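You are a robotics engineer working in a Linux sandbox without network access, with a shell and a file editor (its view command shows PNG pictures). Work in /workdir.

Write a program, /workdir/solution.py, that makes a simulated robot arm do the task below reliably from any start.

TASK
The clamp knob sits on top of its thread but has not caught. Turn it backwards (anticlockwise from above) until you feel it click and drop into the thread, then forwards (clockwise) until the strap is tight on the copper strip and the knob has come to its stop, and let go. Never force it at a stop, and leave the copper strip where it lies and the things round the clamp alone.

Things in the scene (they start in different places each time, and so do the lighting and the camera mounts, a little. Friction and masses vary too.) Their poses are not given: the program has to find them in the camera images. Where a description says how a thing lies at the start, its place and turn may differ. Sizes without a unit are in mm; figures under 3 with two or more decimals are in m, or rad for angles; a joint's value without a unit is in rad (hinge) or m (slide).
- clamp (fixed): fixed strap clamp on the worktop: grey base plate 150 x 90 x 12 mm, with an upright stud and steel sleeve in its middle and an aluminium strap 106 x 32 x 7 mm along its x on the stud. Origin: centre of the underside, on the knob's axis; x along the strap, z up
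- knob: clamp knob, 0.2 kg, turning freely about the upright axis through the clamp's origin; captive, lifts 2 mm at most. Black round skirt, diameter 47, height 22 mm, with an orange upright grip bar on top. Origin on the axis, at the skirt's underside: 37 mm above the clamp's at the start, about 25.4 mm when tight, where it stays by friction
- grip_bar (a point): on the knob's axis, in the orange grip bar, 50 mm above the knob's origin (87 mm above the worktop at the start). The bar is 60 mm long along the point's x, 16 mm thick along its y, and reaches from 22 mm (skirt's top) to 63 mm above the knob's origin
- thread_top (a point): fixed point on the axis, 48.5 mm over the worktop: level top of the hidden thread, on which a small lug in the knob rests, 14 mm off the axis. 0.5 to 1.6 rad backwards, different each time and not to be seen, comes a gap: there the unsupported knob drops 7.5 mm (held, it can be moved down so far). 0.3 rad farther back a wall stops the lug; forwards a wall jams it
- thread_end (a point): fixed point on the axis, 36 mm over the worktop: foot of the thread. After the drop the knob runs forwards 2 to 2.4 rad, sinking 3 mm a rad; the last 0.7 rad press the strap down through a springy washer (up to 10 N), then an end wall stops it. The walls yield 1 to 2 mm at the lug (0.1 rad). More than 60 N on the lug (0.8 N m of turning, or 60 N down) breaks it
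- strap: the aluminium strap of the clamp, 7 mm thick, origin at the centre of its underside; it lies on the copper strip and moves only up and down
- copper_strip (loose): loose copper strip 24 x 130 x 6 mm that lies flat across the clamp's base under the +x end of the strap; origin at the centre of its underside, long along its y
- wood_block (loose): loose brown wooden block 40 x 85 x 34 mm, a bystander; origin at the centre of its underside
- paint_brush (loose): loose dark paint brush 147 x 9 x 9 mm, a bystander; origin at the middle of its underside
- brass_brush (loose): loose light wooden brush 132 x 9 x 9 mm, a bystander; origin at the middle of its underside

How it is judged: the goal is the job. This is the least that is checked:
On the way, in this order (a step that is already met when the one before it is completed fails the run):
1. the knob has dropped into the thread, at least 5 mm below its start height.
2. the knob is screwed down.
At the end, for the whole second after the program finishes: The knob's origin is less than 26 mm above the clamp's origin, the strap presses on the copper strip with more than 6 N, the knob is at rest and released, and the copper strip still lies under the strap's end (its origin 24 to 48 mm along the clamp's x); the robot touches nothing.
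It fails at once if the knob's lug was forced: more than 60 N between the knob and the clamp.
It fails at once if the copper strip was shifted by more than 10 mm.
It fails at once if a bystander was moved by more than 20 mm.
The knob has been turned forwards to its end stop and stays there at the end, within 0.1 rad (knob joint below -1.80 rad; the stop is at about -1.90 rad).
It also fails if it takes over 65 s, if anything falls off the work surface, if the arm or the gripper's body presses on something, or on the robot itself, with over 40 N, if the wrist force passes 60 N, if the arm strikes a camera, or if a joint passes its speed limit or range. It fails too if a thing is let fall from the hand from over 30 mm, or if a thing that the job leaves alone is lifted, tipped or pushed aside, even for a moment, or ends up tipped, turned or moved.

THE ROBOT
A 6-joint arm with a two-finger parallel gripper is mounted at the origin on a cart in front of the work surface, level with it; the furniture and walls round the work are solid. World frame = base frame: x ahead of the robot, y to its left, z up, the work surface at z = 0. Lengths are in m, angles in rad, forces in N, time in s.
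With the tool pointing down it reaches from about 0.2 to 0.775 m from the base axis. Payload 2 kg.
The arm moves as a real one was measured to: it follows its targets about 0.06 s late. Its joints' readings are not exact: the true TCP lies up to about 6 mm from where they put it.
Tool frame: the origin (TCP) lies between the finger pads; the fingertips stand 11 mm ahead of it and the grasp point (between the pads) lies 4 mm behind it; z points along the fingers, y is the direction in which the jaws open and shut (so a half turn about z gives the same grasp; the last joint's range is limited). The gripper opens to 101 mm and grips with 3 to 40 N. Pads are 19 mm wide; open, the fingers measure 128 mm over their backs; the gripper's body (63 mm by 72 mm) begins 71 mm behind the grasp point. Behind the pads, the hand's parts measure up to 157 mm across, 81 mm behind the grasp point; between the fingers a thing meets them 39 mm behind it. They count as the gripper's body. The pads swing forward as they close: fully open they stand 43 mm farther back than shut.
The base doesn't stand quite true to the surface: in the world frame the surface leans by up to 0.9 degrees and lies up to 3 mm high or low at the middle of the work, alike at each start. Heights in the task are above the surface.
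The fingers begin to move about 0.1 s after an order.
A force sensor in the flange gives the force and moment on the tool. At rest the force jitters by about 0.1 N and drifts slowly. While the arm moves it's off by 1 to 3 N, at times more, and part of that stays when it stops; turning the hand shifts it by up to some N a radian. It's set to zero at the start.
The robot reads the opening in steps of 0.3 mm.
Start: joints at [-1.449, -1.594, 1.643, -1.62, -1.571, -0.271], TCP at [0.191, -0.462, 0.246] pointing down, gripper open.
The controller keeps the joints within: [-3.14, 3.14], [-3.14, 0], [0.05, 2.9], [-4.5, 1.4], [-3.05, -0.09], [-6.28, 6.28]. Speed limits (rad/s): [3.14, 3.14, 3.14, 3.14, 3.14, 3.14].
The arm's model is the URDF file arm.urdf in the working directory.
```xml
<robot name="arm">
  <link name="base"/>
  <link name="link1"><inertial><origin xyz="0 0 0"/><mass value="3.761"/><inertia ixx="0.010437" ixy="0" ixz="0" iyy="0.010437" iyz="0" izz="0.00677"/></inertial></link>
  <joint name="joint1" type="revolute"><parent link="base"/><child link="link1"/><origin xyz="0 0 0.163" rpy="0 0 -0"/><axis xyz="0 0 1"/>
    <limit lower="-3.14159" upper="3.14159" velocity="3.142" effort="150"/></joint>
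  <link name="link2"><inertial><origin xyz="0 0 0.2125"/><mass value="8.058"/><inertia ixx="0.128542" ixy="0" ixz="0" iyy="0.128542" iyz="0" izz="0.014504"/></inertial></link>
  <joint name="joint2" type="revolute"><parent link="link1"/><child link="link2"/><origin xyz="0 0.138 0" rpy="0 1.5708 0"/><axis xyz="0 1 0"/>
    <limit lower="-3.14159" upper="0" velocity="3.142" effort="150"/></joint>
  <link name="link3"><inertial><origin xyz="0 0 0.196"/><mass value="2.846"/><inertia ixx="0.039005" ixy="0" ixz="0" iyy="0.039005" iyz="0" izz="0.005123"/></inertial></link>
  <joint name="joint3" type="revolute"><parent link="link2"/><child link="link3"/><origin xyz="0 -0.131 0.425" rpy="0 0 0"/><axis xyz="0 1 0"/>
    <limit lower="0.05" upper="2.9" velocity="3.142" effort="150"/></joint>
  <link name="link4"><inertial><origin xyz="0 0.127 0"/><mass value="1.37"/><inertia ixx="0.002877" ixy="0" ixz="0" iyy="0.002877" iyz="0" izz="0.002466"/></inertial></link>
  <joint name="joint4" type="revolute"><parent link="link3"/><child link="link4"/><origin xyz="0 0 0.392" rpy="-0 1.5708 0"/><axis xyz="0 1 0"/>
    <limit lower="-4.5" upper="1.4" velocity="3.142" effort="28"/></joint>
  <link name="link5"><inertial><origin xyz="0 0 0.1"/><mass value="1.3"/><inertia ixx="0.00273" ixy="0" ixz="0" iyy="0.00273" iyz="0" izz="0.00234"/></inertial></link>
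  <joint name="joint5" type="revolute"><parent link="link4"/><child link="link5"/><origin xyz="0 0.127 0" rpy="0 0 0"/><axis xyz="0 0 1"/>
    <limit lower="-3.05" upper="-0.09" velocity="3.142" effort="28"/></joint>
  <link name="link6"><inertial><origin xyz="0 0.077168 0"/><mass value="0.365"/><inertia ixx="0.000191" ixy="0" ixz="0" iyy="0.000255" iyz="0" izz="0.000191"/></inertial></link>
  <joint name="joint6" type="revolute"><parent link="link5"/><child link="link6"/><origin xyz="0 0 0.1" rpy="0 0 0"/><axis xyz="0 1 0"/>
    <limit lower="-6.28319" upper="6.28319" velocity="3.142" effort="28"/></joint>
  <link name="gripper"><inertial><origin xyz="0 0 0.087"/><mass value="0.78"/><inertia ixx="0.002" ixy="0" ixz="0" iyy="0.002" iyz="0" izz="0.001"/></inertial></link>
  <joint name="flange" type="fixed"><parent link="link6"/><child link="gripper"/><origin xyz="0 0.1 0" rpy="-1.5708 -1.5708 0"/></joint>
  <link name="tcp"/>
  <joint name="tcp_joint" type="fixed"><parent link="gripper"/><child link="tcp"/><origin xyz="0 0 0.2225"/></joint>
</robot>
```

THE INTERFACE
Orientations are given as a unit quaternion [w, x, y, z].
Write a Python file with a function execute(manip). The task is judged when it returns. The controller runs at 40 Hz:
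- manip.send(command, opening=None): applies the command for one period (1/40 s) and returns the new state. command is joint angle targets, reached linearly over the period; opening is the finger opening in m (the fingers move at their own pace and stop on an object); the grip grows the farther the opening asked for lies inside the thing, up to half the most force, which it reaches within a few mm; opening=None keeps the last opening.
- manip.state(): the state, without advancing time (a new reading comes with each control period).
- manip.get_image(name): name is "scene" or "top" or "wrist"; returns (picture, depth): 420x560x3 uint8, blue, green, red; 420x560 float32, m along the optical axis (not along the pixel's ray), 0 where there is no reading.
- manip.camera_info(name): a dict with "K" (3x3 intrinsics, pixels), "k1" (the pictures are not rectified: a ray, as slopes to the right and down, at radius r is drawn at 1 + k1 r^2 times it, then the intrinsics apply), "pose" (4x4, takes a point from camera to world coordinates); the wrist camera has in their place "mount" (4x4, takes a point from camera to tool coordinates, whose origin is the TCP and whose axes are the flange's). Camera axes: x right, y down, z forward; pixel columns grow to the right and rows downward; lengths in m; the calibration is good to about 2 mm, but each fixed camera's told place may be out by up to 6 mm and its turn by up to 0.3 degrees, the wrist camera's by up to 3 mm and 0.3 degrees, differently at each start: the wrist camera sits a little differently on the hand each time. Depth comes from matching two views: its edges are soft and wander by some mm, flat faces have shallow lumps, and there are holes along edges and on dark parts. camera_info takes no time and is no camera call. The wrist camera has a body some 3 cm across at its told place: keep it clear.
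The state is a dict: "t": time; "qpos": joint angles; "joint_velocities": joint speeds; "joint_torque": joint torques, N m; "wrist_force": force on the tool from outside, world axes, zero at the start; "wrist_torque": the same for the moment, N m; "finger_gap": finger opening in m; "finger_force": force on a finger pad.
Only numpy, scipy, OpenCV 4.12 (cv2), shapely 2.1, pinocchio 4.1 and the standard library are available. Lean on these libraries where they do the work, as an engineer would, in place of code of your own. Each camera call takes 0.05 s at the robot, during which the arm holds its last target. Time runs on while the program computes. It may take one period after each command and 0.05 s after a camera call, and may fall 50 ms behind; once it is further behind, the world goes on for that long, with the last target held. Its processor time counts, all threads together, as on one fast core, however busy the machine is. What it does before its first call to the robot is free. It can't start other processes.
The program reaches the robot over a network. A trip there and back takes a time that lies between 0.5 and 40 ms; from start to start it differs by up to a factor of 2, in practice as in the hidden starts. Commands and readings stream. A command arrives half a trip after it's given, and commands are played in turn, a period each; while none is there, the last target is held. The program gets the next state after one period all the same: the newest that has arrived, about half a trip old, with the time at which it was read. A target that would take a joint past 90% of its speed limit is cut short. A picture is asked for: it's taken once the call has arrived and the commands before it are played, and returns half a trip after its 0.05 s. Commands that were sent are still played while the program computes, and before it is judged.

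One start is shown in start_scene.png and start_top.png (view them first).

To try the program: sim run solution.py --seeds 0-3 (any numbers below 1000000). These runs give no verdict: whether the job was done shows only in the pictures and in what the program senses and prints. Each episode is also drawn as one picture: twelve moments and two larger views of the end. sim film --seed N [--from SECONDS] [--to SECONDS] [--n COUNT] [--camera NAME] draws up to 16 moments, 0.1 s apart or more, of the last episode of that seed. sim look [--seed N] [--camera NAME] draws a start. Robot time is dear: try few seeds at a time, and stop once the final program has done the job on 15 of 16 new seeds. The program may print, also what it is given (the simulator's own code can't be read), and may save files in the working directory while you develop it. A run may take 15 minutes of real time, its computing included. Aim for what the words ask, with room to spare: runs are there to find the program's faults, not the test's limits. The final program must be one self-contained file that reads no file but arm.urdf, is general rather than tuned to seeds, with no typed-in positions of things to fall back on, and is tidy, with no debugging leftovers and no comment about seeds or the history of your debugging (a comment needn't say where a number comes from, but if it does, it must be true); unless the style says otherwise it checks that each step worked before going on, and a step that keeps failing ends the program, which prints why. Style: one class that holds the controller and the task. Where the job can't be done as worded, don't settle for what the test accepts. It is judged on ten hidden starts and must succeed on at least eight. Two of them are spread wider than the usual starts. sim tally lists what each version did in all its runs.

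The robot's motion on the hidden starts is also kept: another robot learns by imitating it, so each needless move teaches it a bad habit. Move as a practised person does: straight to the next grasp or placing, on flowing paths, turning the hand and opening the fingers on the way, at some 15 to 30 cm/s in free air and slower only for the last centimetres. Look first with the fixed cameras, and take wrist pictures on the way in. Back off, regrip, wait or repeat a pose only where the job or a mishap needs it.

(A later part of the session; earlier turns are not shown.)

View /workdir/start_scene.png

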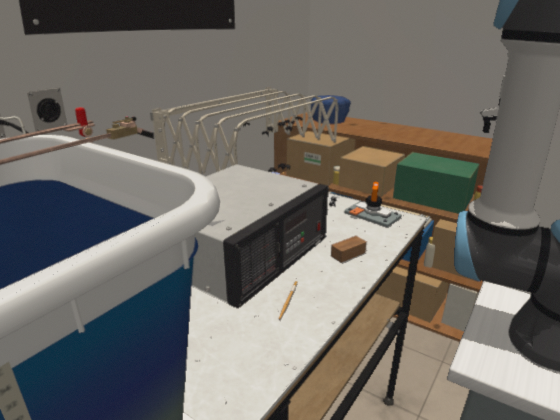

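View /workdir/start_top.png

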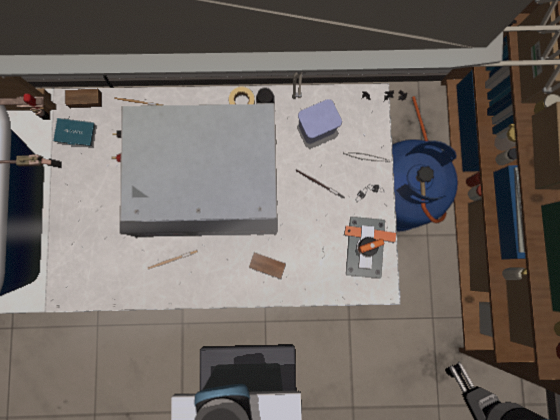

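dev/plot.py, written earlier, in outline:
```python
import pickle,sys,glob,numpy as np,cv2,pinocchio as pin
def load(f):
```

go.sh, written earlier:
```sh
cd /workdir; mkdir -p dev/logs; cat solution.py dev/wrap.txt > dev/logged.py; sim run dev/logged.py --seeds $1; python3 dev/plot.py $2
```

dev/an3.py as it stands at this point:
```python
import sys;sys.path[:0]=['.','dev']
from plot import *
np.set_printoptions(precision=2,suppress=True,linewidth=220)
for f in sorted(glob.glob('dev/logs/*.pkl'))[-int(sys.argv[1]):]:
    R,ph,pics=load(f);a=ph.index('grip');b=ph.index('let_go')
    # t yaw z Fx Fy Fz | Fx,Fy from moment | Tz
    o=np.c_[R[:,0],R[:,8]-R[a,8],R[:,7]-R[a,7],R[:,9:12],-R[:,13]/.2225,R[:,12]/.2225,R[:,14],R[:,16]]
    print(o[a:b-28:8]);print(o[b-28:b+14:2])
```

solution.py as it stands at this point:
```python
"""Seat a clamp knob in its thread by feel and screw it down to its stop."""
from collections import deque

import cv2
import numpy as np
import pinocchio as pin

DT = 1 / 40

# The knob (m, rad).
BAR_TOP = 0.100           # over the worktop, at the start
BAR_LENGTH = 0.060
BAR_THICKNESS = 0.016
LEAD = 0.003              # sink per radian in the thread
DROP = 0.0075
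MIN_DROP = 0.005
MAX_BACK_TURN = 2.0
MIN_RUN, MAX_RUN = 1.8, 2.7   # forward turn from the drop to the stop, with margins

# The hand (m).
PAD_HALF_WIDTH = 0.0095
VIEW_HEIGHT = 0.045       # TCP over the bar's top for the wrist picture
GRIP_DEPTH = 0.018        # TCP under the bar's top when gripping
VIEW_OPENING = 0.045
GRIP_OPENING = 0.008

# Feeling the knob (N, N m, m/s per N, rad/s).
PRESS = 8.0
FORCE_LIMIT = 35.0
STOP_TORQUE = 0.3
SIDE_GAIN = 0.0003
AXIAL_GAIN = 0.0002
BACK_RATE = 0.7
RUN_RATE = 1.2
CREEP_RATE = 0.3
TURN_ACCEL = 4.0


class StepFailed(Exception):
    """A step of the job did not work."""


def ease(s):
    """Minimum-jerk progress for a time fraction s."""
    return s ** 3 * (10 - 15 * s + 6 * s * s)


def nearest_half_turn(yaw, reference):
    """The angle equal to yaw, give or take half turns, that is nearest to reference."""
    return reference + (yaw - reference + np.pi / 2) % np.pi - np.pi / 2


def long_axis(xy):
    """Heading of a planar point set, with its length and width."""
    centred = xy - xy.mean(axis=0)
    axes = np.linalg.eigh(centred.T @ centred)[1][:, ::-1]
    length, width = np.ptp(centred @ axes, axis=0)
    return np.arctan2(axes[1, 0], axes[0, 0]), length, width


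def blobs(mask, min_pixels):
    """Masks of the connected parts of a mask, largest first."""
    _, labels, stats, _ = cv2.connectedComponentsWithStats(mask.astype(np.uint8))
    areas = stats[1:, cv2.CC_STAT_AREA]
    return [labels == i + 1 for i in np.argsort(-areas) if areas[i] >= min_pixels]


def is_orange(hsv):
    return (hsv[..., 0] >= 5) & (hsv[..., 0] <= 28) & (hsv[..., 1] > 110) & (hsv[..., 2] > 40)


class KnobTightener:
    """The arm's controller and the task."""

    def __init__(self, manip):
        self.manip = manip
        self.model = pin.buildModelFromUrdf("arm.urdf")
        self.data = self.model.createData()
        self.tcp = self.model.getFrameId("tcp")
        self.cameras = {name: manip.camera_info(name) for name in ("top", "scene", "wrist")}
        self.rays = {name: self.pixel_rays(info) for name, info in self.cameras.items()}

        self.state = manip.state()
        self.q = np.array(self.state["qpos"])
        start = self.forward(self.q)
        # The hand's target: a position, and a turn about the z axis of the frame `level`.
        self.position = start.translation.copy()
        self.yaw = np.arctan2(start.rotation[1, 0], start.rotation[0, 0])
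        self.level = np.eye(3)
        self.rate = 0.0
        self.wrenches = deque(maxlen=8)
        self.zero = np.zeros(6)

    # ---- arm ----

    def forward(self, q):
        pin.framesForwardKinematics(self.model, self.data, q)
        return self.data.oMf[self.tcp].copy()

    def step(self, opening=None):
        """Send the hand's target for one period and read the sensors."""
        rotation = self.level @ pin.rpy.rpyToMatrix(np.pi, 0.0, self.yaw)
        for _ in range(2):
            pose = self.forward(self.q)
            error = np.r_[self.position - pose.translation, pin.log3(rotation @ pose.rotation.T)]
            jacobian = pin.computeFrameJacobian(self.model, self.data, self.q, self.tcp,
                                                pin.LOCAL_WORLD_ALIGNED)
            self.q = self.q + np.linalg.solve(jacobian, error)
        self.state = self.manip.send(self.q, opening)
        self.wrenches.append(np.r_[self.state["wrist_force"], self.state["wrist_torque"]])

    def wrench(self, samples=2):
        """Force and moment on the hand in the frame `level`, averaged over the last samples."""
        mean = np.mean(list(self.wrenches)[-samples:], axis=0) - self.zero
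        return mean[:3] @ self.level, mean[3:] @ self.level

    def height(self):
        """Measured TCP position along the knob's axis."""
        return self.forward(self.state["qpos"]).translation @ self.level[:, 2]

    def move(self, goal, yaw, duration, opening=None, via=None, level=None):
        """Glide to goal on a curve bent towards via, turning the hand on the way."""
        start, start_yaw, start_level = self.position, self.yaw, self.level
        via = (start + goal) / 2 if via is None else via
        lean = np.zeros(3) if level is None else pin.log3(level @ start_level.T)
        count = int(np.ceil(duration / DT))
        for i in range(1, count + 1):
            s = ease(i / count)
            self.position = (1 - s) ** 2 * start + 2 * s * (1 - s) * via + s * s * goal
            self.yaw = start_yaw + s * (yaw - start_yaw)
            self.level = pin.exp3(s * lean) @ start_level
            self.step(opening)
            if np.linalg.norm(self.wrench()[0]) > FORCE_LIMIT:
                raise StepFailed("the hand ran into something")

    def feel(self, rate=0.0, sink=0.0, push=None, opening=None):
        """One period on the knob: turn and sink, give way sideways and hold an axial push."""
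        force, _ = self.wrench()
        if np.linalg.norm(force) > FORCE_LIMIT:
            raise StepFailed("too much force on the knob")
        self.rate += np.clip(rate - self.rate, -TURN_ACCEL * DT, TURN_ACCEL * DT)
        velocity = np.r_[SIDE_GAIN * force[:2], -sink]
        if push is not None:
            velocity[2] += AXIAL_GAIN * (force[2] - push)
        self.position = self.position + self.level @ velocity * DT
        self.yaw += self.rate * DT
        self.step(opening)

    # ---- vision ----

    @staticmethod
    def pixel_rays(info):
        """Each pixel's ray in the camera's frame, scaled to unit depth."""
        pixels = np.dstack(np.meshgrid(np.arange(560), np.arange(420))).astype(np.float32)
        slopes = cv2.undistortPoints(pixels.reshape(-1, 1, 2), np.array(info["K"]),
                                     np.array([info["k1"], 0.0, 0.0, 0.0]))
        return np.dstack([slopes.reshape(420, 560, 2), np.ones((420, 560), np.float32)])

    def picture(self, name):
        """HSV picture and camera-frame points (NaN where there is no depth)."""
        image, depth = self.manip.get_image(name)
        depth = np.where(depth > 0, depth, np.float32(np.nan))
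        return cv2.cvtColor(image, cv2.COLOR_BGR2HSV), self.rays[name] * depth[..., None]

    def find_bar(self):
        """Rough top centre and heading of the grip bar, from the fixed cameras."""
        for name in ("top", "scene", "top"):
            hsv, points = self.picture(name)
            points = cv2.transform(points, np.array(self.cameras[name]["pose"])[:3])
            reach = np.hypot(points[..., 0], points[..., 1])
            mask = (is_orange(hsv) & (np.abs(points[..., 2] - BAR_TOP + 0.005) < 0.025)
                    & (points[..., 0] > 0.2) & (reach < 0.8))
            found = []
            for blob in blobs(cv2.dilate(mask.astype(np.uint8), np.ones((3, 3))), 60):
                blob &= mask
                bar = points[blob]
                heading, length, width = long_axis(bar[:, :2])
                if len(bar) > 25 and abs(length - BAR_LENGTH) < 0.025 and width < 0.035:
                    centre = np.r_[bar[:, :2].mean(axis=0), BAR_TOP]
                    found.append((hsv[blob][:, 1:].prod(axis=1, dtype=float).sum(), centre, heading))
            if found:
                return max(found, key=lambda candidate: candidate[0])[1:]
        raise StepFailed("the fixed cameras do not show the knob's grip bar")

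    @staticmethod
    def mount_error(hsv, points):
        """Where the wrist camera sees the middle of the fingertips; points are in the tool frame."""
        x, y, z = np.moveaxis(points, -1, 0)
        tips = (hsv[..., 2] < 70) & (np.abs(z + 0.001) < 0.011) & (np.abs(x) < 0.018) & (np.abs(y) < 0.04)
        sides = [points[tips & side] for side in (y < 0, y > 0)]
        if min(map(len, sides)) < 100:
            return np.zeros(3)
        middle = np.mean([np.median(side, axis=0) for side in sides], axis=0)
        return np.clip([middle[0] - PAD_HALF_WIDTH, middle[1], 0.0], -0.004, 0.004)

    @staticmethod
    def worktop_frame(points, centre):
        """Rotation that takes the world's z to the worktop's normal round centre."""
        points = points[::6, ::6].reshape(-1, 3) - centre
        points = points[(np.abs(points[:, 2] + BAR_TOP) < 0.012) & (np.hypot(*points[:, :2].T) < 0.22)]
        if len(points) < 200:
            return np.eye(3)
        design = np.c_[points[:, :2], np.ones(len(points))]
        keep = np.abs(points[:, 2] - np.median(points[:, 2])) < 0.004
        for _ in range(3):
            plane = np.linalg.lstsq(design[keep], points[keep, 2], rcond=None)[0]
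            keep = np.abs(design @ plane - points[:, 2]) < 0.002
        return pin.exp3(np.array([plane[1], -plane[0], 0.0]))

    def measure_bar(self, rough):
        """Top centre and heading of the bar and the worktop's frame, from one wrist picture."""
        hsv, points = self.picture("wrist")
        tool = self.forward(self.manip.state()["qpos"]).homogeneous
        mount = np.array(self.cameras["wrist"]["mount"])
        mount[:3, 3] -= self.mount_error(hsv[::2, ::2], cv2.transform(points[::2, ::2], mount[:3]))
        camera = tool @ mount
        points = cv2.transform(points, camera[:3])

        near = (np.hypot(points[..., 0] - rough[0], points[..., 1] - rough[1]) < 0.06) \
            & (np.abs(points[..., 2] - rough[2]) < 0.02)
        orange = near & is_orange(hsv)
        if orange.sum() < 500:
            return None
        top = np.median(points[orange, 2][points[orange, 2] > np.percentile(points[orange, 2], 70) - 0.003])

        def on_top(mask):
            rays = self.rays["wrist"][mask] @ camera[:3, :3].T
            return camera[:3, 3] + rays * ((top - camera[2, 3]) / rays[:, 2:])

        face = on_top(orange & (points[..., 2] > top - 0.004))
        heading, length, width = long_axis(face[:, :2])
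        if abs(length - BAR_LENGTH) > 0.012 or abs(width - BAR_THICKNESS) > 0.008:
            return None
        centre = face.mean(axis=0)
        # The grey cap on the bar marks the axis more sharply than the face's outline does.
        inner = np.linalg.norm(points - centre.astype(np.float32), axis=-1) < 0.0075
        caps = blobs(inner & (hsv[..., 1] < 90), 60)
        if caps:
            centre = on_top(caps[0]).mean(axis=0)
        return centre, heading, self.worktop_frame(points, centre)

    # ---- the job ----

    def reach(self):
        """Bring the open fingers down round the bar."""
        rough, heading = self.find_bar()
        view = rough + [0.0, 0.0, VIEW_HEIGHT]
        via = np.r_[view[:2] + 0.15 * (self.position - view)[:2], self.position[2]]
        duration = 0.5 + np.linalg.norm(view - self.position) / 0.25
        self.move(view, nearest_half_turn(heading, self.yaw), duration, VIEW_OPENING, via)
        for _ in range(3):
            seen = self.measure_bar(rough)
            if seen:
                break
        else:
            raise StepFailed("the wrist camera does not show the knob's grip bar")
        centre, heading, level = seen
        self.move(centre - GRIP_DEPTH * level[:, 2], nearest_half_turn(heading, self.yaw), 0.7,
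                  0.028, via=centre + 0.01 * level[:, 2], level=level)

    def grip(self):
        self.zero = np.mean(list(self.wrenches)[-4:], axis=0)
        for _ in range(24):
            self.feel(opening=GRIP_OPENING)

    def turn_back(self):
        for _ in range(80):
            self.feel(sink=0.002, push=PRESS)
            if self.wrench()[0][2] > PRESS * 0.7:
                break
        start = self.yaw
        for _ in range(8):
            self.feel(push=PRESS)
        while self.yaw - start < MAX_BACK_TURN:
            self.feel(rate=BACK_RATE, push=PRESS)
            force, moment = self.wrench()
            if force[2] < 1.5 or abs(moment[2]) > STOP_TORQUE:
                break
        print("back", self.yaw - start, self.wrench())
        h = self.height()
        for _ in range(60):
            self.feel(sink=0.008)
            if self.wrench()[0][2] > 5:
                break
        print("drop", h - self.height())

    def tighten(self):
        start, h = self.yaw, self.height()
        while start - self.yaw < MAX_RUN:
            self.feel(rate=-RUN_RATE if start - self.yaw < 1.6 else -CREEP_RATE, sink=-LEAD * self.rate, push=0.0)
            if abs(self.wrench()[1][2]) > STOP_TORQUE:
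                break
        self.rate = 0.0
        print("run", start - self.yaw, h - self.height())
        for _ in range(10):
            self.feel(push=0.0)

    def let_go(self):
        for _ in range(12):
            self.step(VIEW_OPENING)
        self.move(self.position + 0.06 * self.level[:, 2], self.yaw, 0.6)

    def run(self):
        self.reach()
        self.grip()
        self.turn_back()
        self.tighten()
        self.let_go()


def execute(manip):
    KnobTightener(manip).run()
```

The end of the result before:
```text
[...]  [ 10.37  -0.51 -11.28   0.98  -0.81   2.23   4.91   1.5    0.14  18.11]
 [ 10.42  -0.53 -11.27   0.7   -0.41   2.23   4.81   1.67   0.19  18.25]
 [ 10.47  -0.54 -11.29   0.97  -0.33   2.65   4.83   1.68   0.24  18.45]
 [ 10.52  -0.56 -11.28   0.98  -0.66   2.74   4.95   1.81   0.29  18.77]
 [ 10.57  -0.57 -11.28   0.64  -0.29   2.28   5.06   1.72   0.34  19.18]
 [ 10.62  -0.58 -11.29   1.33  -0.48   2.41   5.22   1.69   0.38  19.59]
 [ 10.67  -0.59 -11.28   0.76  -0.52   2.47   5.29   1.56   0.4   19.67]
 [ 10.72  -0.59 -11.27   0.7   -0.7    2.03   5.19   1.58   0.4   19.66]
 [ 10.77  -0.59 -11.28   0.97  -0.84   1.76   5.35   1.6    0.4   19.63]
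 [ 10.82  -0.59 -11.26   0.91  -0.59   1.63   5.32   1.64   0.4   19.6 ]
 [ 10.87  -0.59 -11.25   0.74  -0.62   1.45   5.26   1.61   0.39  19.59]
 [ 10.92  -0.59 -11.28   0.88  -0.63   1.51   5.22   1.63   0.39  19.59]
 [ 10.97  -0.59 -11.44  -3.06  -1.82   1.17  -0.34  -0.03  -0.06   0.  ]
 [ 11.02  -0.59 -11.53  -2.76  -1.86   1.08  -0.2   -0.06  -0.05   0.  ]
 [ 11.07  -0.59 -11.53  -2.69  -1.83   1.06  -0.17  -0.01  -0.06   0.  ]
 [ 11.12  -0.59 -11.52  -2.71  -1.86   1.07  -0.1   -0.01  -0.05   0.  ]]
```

```bash
cd /workdir; cat > solution.py <<'E'
"""Seat a clamp knob in its thread by feel and screw it down to its stop.

The fixed cameras find the grip bar, and one wrist picture on the way in centres the hand
on it. The rest is done in one grasp: press lightly and turn back until the support gives
way, follow the knob down, then turn forwards until the torque rises at the end wall.
Units are m, rad, N and s. A positive turn is anticlockwise from above.
"""
from collections import deque

import cv2
import numpy as np
import pinocchio as pin

DT = 1 / 40
TRIES = 3

# The knob
BAR_TOP = 0.100                # over the worktop, at the start
BAR_LENGTH = 0.060
BAR_THICKNESS = 0.016
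LEAD = 0.003                   # sink per radian in the thread
MIN_DROP, MAX_DROP = 0.0055, 0.011
GAP_WIDTH = 0.3
MAX_BACK_TURN = 2.1
FREE_RUN = 1.7                 # forward turn that is safely short of the end wall
MAX_RUN = 2.7

# The hand
SENSOR_TO_TCP = 0.2225
PAD_HALF_WIDTH = 0.0095
VIEW_HEIGHT = 0.045            # TCP over the bar's top for the wrist pictures
GRIP_DEPTH = 0.018             # TCP under the bar's top when gripping
VIEW_OPENING = 0.045
READY_OPENING = 0.032
GRIP_OPENING = 0.008
TRAVEL_SPEED = 0.25

# Feeling the knob
PRESS = 9.0                    # downward push while seeking the gap
CLICK_FORCE = 3.0              # less support than this means the lug is over the gap
SEAT_FORCE = 5.5               # more support than this means the knob rests on something
FORCE_LIMIT = 35.0
WALL_RISE = 0.15               # N m gained within WALL_SPAN that mean a wall
WALL_SPAN = 0.12
TORQUE_LIMIT = 0.55
SIDE_GAIN = 0.0004             # m/s per N
AXIAL_GAIN = 0.0002
BACK_RATE = 0.7
RUN_RATE = 1.2
CREEP_RATE = 0.3
TURN_ACCEL = 4.0


class StepFailed(Exception):
    """A step of the job did not work."""


def ease(s):
    """Minimum-jerk progress for a time fraction s."""
    return s ** 3 * (10 - 15 * s + 6 * s * s)


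def nearest_half_turn(yaw, reference):
    """The angle equal to yaw, give or take half turns, that is nearest to reference."""
    return reference + (yaw - reference + np.pi / 2) % np.pi - np.pi / 2


def long_axis(xy):
    """Heading of a planar point set, with its length and width."""
    centred = xy - xy.mean(axis=0)
    axes = np.linalg.eigh(centred.T @ centred)[1][:, ::-1]
    length, width = np.ptp(centred @ axes, axis=0)
    return np.arctan2(axes[1, 0], axes[0, 0]), length, width


def blobs(mask, min_pixels):
    """Masks of the connected parts of a mask, largest first."""
    _, labels, stats, _ = cv2.connectedComponentsWithStats(mask.astype(np.uint8))
    areas = stats[1:, cv2.CC_STAT_AREA]
    return [labels == i + 1 for i in np.argsort(-areas) if areas[i] >= min_pixels]


def is_orange(hsv):
    return cv2.inRange(hsv, (5, 110, 40), (28, 255, 255)) > 0


class KnobTightener:
    """The arm's controller and the task."""

    def __init__(self, manip):
        self.manip = manip
        self.model = pin.buildModelFromUrdf("arm.urdf")
        self.data = self.model.createData()
        self.tcp = self.model.getFrameId("tcp")
        self.cameras = {name: manip.camera_info(name) for name in ("top", "scene", "wrist")}
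        self.rays = {name: self.pixel_rays(info) for name, info in self.cameras.items()}

        self.state = manip.state()
        self.q = np.array(self.state["qpos"])
        start = self.forward(self.q)
        # The hand's target: a position, and a turn about the z axis of the worktop's frame.
        self.position = start.translation.copy()
        self.yaw = np.arctan2(start.rotation[1, 0], start.rotation[0, 0])
        self.level = np.eye(3)
        self.rate = 0.0
        self.wrenches = deque(maxlen=2)
        self.zero = np.zeros(6)
        self.torque_trail = deque(maxlen=40)

    # ---- Motion and touch ----

    def forward(self, q):
        pin.framesForwardKinematics(self.model, self.data, q)
        return self.data.oMf[self.tcp].copy()

    def step(self, opening=None):
        """Send the hand's target for one period and read the sensors."""
        rotation = self.level @ pin.rpy.rpyToMatrix(np.pi, 0.0, self.yaw)
        for _ in range(2):
            pose = self.forward(self.q)
            error = np.r_[self.position - pose.translation, pin.log3(rotation @ pose.rotation.T)]
            jacobian = pin.computeFrameJacobian(self.model, self.data, self.q, self.tcp,
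                                                pin.LOCAL_WORLD_ALIGNED)
            self.q = self.q + np.linalg.solve(jacobian, error)
        self.state = self.manip.send(self.q, opening)
        self.wrenches.append(np.r_[self.state["wrist_force"], self.state["wrist_torque"]])

    def load(self):
        """Force on the fingertips in the worktop's frame, and the torque about its normal.

        The side force is taken from the moment, which drifts far less as the hand turns.
        """
        force, moment = (np.mean(self.wrenches, axis=0) - self.zero).reshape(2, 3) @ self.level
        return np.array([-moment[1] / SENSOR_TO_TCP, moment[0] / SENSOR_TO_TCP, force[2]]), moment[2]

    def support(self):
        """Upward force of the knob on the hand."""
        return self.load()[0][2]

    def height(self):
        """Measured TCP position along the knob's axis."""
        return self.forward(self.state["qpos"]).translation @ self.level[:, 2]

    def move(self, goal, yaw, duration, opening=None, via=None, level=None, guarded=True):
        """Glide to goal on a curve bent towards via, turning the hand on the way."""
        start, start_yaw, start_level = self.position, self.yaw, self.level
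        via = (start + goal) / 2 if via is None else via
        lean = np.zeros(3) if level is None else pin.log3(level @ start_level.T)
        count = int(np.ceil(duration / DT))
        for i in range(1, count + 1):
            s = ease(i / count)
            self.position = (1 - s) ** 2 * start + 2 * s * (1 - s) * via + s * s * goal
            self.yaw = start_yaw + s * (yaw - start_yaw)
            self.level = pin.exp3(s * lean) @ start_level
            self.step(opening)
            if guarded and np.linalg.norm(self.load()[0]) > FORCE_LIMIT / 2:
                raise StepFailed("the hand ran into something")

    def feel(self, rate=0.0, sink=0.0, push=None):
        """One period on the knob: turn and sink, give way sideways and hold a downward push."""
        force, torque = self.load()
        if np.abs(force).max() > FORCE_LIMIT or abs(torque) > TORQUE_LIMIT:
            raise StepFailed("the knob would have to be forced")
        self.torque_trail.append((self.yaw, torque))
        self.rate += np.clip(rate - self.rate, -TURN_ACCEL * DT, TURN_ACCEL * DT)
        velocity = np.r_[SIDE_GAIN * force[:2], -sink]
        if push is not None:
            velocity[2] += AXIAL_GAIN * (force[2] - push)
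        self.position = self.position + self.level @ velocity * DT
        self.yaw += self.rate * DT
        self.step()

    def at_wall(self):
        """Whether the torque against the turn has just risen steeply; if so, stop turning.

        Friction and the sensor's drift change slowly with the angle, a wall quickly.
        """
        against = -np.sign(self.rate)
        recent = [against * torque for yaw, torque in self.torque_trail
                  if abs(yaw - self.yaw) < WALL_SPAN]
        if not recent or against * self.load()[1] - min(recent) < WALL_RISE:
            return False
        self.rate = 0.0
        return True

    # ---- Vision ----

    @staticmethod
    def pixel_rays(info):
        """Each pixel's ray in the camera's frame, scaled to unit depth."""
        pixels = np.dstack(np.meshgrid(np.arange(560), np.arange(420))).astype(np.float32)
        slopes = cv2.undistortPoints(pixels.reshape(-1, 1, 2), np.array(info["K"]),
                                     np.array([info["k1"], 0.0, 0.0, 0.0]))
        return np.dstack([slopes.reshape(420, 560, 2), np.ones((420, 560), np.float32)])

    def picture(self, name):
        """HSV picture and camera-frame points (NaN where there is no depth)."""
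        image, depth = self.manip.get_image(name)
        depth = np.where(depth > 0, depth, np.float32(np.nan))
        return cv2.cvtColor(image, cv2.COLOR_BGR2HSV), self.rays[name] * depth[..., None]

    def find_bar(self):
        """Rough top centre and heading of the grip bar, from the fixed cameras."""
        for name in ("top", "top", "scene"):
            hsv, points = self.picture(name)
            points = cv2.transform(points, np.array(self.cameras[name]["pose"])[:3])
            x, y, z = np.moveaxis(points, -1, 0)
            mask = (is_orange(hsv) & (z > BAR_TOP - 0.03) & (z < BAR_TOP + 0.02)
                    & (x > 0.2) & (x * x + y * y < 0.8 ** 2))
            found = []
            for blob in blobs(cv2.dilate(mask.astype(np.uint8), np.ones((3, 3))), 60):
                bar = points[blob & mask]
                heading, length, width = long_axis(bar[:, :2])
                if len(bar) > 25 and abs(length - BAR_LENGTH) < 0.025 and width < 0.04:
                    vividness = hsv[blob & mask][:, 1:].prod(axis=1, dtype=float).sum()
                    found.append((vividness, np.r_[bar[:, :2].mean(axis=0), BAR_TOP], heading))
            if found:
                return max(found, key=lambda candidate: candidate[0])[1:]
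        raise StepFailed("the fixed cameras do not show the knob's grip bar")

    @staticmethod
    def mount_error(hsv, points):
        """Offset at which the wrist camera sees the middle of the fingertips, in the tool frame."""
        x, y, z = np.moveaxis(points, -1, 0)
        tips = points[(hsv[..., 2] < 90) & (np.abs(z) < 0.012) & (np.abs(x) < 0.018) & (np.abs(y) < 0.04)]
        left, right = tips[tips[:, 1] < 0], tips[tips[:, 1] > 0]
        if min(len(left), len(right)) < 50:
            return np.zeros(3)
        between_pads = (np.percentile(left[:, 1], 95) + np.percentile(right[:, 1], 5)) / 2
        front_face = np.median(tips[:, 0])
        return np.clip([front_face - PAD_HALF_WIDTH, between_pads, 0.0], -0.005, 0.005)

    @staticmethod
    def worktop_frame(points, centre):
        """Rotation that takes the world's z to the worktop's normal, fitted round the bar's top centre."""
        points = points[::6, ::6].reshape(-1, 3) - centre
        points = points[(np.abs(points[:, 2] + BAR_TOP) < 0.015) & (np.hypot(*points[:, :2].T) < 0.22)]
        if len(points) < 200:
            return np.eye(3)
        design = np.c_[points[:, :2], np.ones(len(points))]
        keep = np.abs(points[:, 2] - np.median(points[:, 2])) < 0.004
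        for _ in range(3):
            plane = np.linalg.lstsq(design[keep], points[keep, 2], rcond=None)[0]
            keep = np.abs(design @ plane - points[:, 2]) < 0.002
        return pin.exp3(np.array([plane[1], -plane[0], 0.0]))

    def measure_bar(self):
        """Top centre and heading of the bar under the hand, and the worktop's frame; or None."""
        hsv, points = self.picture("wrist")
        tool = self.forward(self.manip.state()["qpos"]).homogeneous
        mount = np.array(self.cameras["wrist"]["mount"])
        mount[:3, 3] -= self.mount_error(hsv, cv2.transform(points, mount[:3]))
        camera = tool @ mount
        points = cv2.transform(points, camera[:3])

        x, y, z = np.moveaxis(points - tool[:3, 3].astype(np.float32), -1, 0)
        near = (x * x + y * y < 0.07 ** 2) & (np.abs(z + VIEW_HEIGHT) < 0.02)
        orange = near & is_orange(hsv)
        if orange.sum() < 500:
            return None
        heights = points[orange, 2]
        top = np.median(heights[heights > np.percentile(heights, 70) - 0.003])

        def on_top(mask):
            rays = self.rays["wrist"][mask] @ camera[:3, :3].T
            return camera[:3, 3] + rays * ((top - camera[2, 3]) / rays[:, 2:])

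        face = on_top(orange & (points[..., 2] > top - 0.004))
        heading, length, width = long_axis(face[:, :2])
        if abs(length - BAR_LENGTH) > 0.012 or abs(width - BAR_THICKNESS) > 0.008:
            return None
        centre = face.mean(axis=0)
        # The grey cap on the bar marks the axis more sharply than the face's outline does.
        grey = near & (hsv[..., 1] < 90)
        grey[grey] = np.linalg.norm(points[grey] - centre, axis=1) < 0.0075
        caps = blobs(grey, 60)
        if caps:
            centre = on_top(caps[0]).mean(axis=0)
        return centre, heading, self.worktop_frame(points, centre)

    def look_at_bar(self):
        for _ in range(TRIES):
            seen = self.measure_bar()
            if seen:
                return seen
        raise StepFailed("the wrist camera does not show the knob's grip bar")

    # ---- The job ----

    def approach(self):
        """Swing the hand to just above the bar, lined up with it."""
        centre, heading = self.find_bar()
        view = centre + [0.0, 0.0, VIEW_HEIGHT]
        via = np.r_[view[:2] + 0.15 * (self.position - view)[:2], self.position[2]]
        duration = 0.5 + np.linalg.norm(view - self.position) / TRAVEL_SPEED
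        self.move(view, nearest_half_turn(heading, self.yaw), duration, VIEW_OPENING, via)

    def take_hold(self):
        """Come down round the bar and grip it on the knob's axis."""
        for _ in range(TRIES):
            centre, heading, level = self.look_at_bar()
            up = level[:, 2]
            self.move(centre - GRIP_DEPTH * up, nearest_half_turn(heading, self.yaw), 0.7,
                      READY_OPENING, via=centre + 0.015 * up, level=level)
            if self.grip():
                return
            self.let_go()
        raise StepFailed("the fingers did not get a centred hold on the grip bar")

    def grip(self):
        """Close on the bar, centre on it and press lightly; True if it is held."""
        for _ in range(5):   # the arm settles before the fingers reach the bar
            self.step(GRIP_OPENING)
        self.zero = np.mean(self.wrenches, axis=0)
        for _ in range(80):
            held = self.state["finger_force"] > 8 and abs(self.state["finger_gap"] - BAR_THICKNESS) < 0.003
            force, _ = self.load()
            if held and np.hypot(*force[:2]) < 6 and SEAT_FORCE < force[2] < 1.5 * PRESS:
                return True
            self.feel(push=PRESS if held else None)
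        return False

    def catch_thread(self):
        """Turn back until the knob clicks and drops; return the hand's yaw at the click."""
        limit, top = self.yaw + MAX_BACK_TURN, self.height()
        for _ in range(TRIES):
            click = self.turn_back(limit)
            if self.follow_down(top) > MIN_DROP:
                return click
        raise StepFailed("the knob did not drop into the thread")

    def turn_back(self, limit):
        """Turn anticlockwise under a light push until the lug is over the gap."""
        self.torque_trail.clear()
        while self.yaw < limit:
            self.feel(rate=BACK_RATE, push=PRESS)
            if self.support() < CLICK_FORCE:
                return self.yaw
            if self.at_wall():   # the wall behind the gap: come off it, to the gap's middle
                self.move(self.position, self.yaw - 0.1 - GAP_WIDTH / 2, 0.4, guarded=False)
                return self.yaw
        raise StepFailed("the knob did not click while it was turned back")

    def follow_down(self, top):
        """Lower the knob until it rests on something; return how far below top that is."""
        while self.support() < SEAT_FORCE:
            drop = top - self.height()
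            if drop > MAX_DROP:
                raise StepFailed("the fingers slid down the grip bar")
            self.feel(sink=0.012 if drop < 0.004 else 0.005)
        return top - self.height()

    def tighten(self, click):
        """Run the knob down the thread and creep up to its stop; return the hand's yaw there."""
        start, seat = self.yaw, self.height()
        self.torque_trail.clear()
        while not self.at_wall():
            turned = start - self.yaw
            if turned > MAX_RUN:
                raise StepFailed("the knob turned on without coming to a stop")
            in_thread = self.yaw < click - GAP_WIDTH / 2
            self.feel(rate=-RUN_RATE if turned < FREE_RUN else -CREEP_RATE,
                      sink=-LEAD * self.rate if in_thread else 0.0, push=0.0)
        turned, sunk = start - self.yaw, seat - self.height()
        if turned < FREE_RUN or sunk < LEAD * FREE_RUN / 2:
            raise StepFailed(f"the knob jammed after {turned:.2f} rad and {sunk * 1000:.1f} mm")
        return self.yaw

    def let_go(self):
        """Open the fingers and lift the hand clear of the bar."""
        self.rate = 0.0
        for _ in range(20):
            self.step(VIEW_OPENING)
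            if self.state["finger_gap"] > BAR_THICKNESS + 0.005:
                break
        self.move(self.position + (GRIP_DEPTH + VIEW_HEIGHT) * self.level[:, 2], self.yaw, 0.6,
                  guarded=False)

    def check_tight(self, stop):
        """Check that the released knob has come back no farther than the wall's own give."""
        _, heading, _ = self.look_at_bar()
        back = nearest_half_turn(heading, stop) - stop
        if back > 0.16:
            raise StepFailed(f"the knob came back {back:.2f} rad from its stop")

    def run(self):
        try:
            self.approach()
            try:
                self.take_hold()
                stop = self.tighten(self.catch_thread())
            finally:
                self.let_go()
            self.check_tight(stop)
            print("Done: the knob is screwed down to its stop and released.")
        except StepFailed as reason:
            print(f"Stopped: {reason}.")


def execute(manip):
    KnobTightener(manip).run()
E
sed -i "/manip.send(K\[0\]/d;/M().get_image/d" dev/wrap.txt
cat > dev/sum.py <<'E'
import sys;sys.path[:0]=['.','dev']
from plot import *
import solution as S
np.set_printoptions(precision=1,suppress=True,linewidth=220)
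def fk(q):
    pin.framesForwardKinematics(m,D,q);return D.oMf[F].copy()
ims=[]
for f in sorted(glob.glob('dev/logs/*.pkl'))[-int(sys.argv[1]):]:
    R,ph,pics=load(f);ph=np.array(ph);W=[p for p in pics if p[0]=='wrist'];res=[]
    for n,(im,dep),ci,s in (W[0],W[-1]):
        class M:
            def camera_info(s_,n):return ci
            def state(s_):return s
            def get_image(s_,n):return im,dep
        k=S.KnobTightener(M());T=fk(s['qpos']);c,h,L=k.measure_bar()
        hsv,P=k.picture('wrist');P=cv2.transform(P,(T.homogeneous@ci['mount'])[:3])
        Q=(P-c)@L;rr=np.hypot(Q[...,0],Q[...,1])
        z0=np.nanmedian(Q[(rr<.15)&(abs(Q[...,2]+.095)<.02)&(rr>.09)][:,2]);H=Q[...,2]-z0
        pl=(rr<.1)&(H>.008)&(H<.03)&~S.is_orange(hsv)&(hsv[...,1]<70);pl=S.blobs(cv2.morphologyEx(pl.astype('u1'),cv2.MORPH_OPEN,np.ones((3,3))),200);pl=np.any(pl,0)&np.isfinite(H)
        xy=Q[pl][:,:2];an=np.linspace(0,np.pi,720)
        ang=an[np.argmin([np.ptp(np.percentile(xy[::3]@[-np.sin(a),np.cos(a)],[.5,99.5])) for a in an])]
        cu=S.is_orange(cv2.add(hsv,(2,30,0,0)))&(rr<.09)&(H>.012)&(H<.025)
        cx=Q[cu][:,:2]@[np.cos(ang),np.sin(ang)]
        res.append((c,S.nearest_half_turn(h-ang,-1.9 if res else -1),-z0,abs(np.median(cx)),S.nearest_half_turn(h,k.yaw)-k.yaw,T.actInv(c)))
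    ims.append(W[-1][1][0][60:330,140:410])
    g=np.isin(ph,['grip']);side=np.hypot(R[:,12],R[:,13])/.2225;on=np.isin(ph,['turn_back','follow_down','tighten'])
    b=np.where(ph=='tighten')[0];fd=np.where(ph=='follow_down')[0];tb=np.where(ph=='turn_back')[0]
    print(f[-10:-4],'view err',res[0][5][:2]*1e3,'grip side %.0f %.2fs | turn side %.0f Fz %.0f minFz(back) %.1f | back %.2f drop %.1f run %.2f Tpk %.2f'%(side[g][5:].max(),g.sum()/40,side[on].max(),R[on,11].max(),R[tb[:-7],11].min(),R[b[0],4]-R[tb[0],4],R[tb[0],7]-R[fd[-1],7],R[b[0],4]-R[b[-1],4],R[b[-1]:,14].max()-R[-3,14]),
      '| joint %.2f->%.3f sank %.1f spring %.3f copper %.1f->%.1f dxy'%(res[0][1],res[1][1],(res[0][2]-res[1][2])*1e3,res[1][4],res[0][3]*1e3,res[1][3]*1e3),(res[1][0]-res[0][0])[:2]*1e3,'pics',len(pics))
while len(ims)%6: ims.append(ims[0]*0)
cv2.imwrite('dev/b.png',np.vstack([np.hstack(ims[i:i+6]) for i in range(0,len(ims),6)]))
E
bash dev/go.sh 0-2 3; python3 dev/sum.py 3
```

View /workdir/dev/a.png

```text
seed 0: ran (10.38 s, 0.06 s of it while the program computed)
  peaks (forces smoothed over 0.04 s; joint_speed as a share of its limit): {'wrist_N': 9.14, 'joint_speed': 0.38}
  printed:
    Done: the knob is screwed down to its stop and released.
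    /workdir/dev/logs/1799213988084.pkl
seed 1: ran (12.24 s, 0.06 s of it while the program computed)
  peaks (forces smoothed over 0.04 s; joint_speed as a share of its limit): {'wrist_N': 9.58, 'joint_speed': 0.38}
  printed:
    Done: the knob is screwed down to its stop and released.
    /workdir/dev/logs/1799213989524.pkl
seed 2: ran (11.0 s, 0.07 s of it while the program computed)
  peaks (forces smoothed over 0.04 s; joint_speed as a share of its limit): {'wrist_N': 8.75, 'joint_speed': 0.38}
  printed:
    Done: the knob is screwed down to its stop and released.
    /workdir/dev/logs/1799213989474.pkl
seed 0 drawn, picture: /workdir/pics/film_12_0.png
seed 1 drawn, picture: /workdir/pics/film_12_1.png
seed 2 drawn, picture: /workdir/pics/film_12_2.png
3 run
988084 view err [3.8 6.6] grip side 7 0.70s | turn side 6 Fz 9 minFz(back) 5.5 | back 0.68 drop 7.5 run 2.17 Tpk 0.33 | joint -0.43->-1.853 sank 11.9 spring 0.066 copper 35.9->38.9 dxy [-0.6 -0.4] pics 3
989474 view err [4.9 6.1] grip side 2 0.72s | turn side 6 Fz 9 minFz(back) 5.7 | back 0.98 drop 7.5 run 2.17 Tpk 0.31 | joint -1.04->-2.171 sank 11.9 spring 0.069 copper 35.1->36.9 dxy [-0.3  0.2] pics 3
989524 view err [12.9  4.5] grip side 8 0.78s | turn side 7 Fz 10 minFz(back) 5.9 | back 1.64 drop 7.5 run 2.20 Tpk 0.35 | joint -1.37->-1.835 sank 11.9 spring 0.082 copper 37.5->38.9 dxy [-0.3  0.1] pics 3
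```

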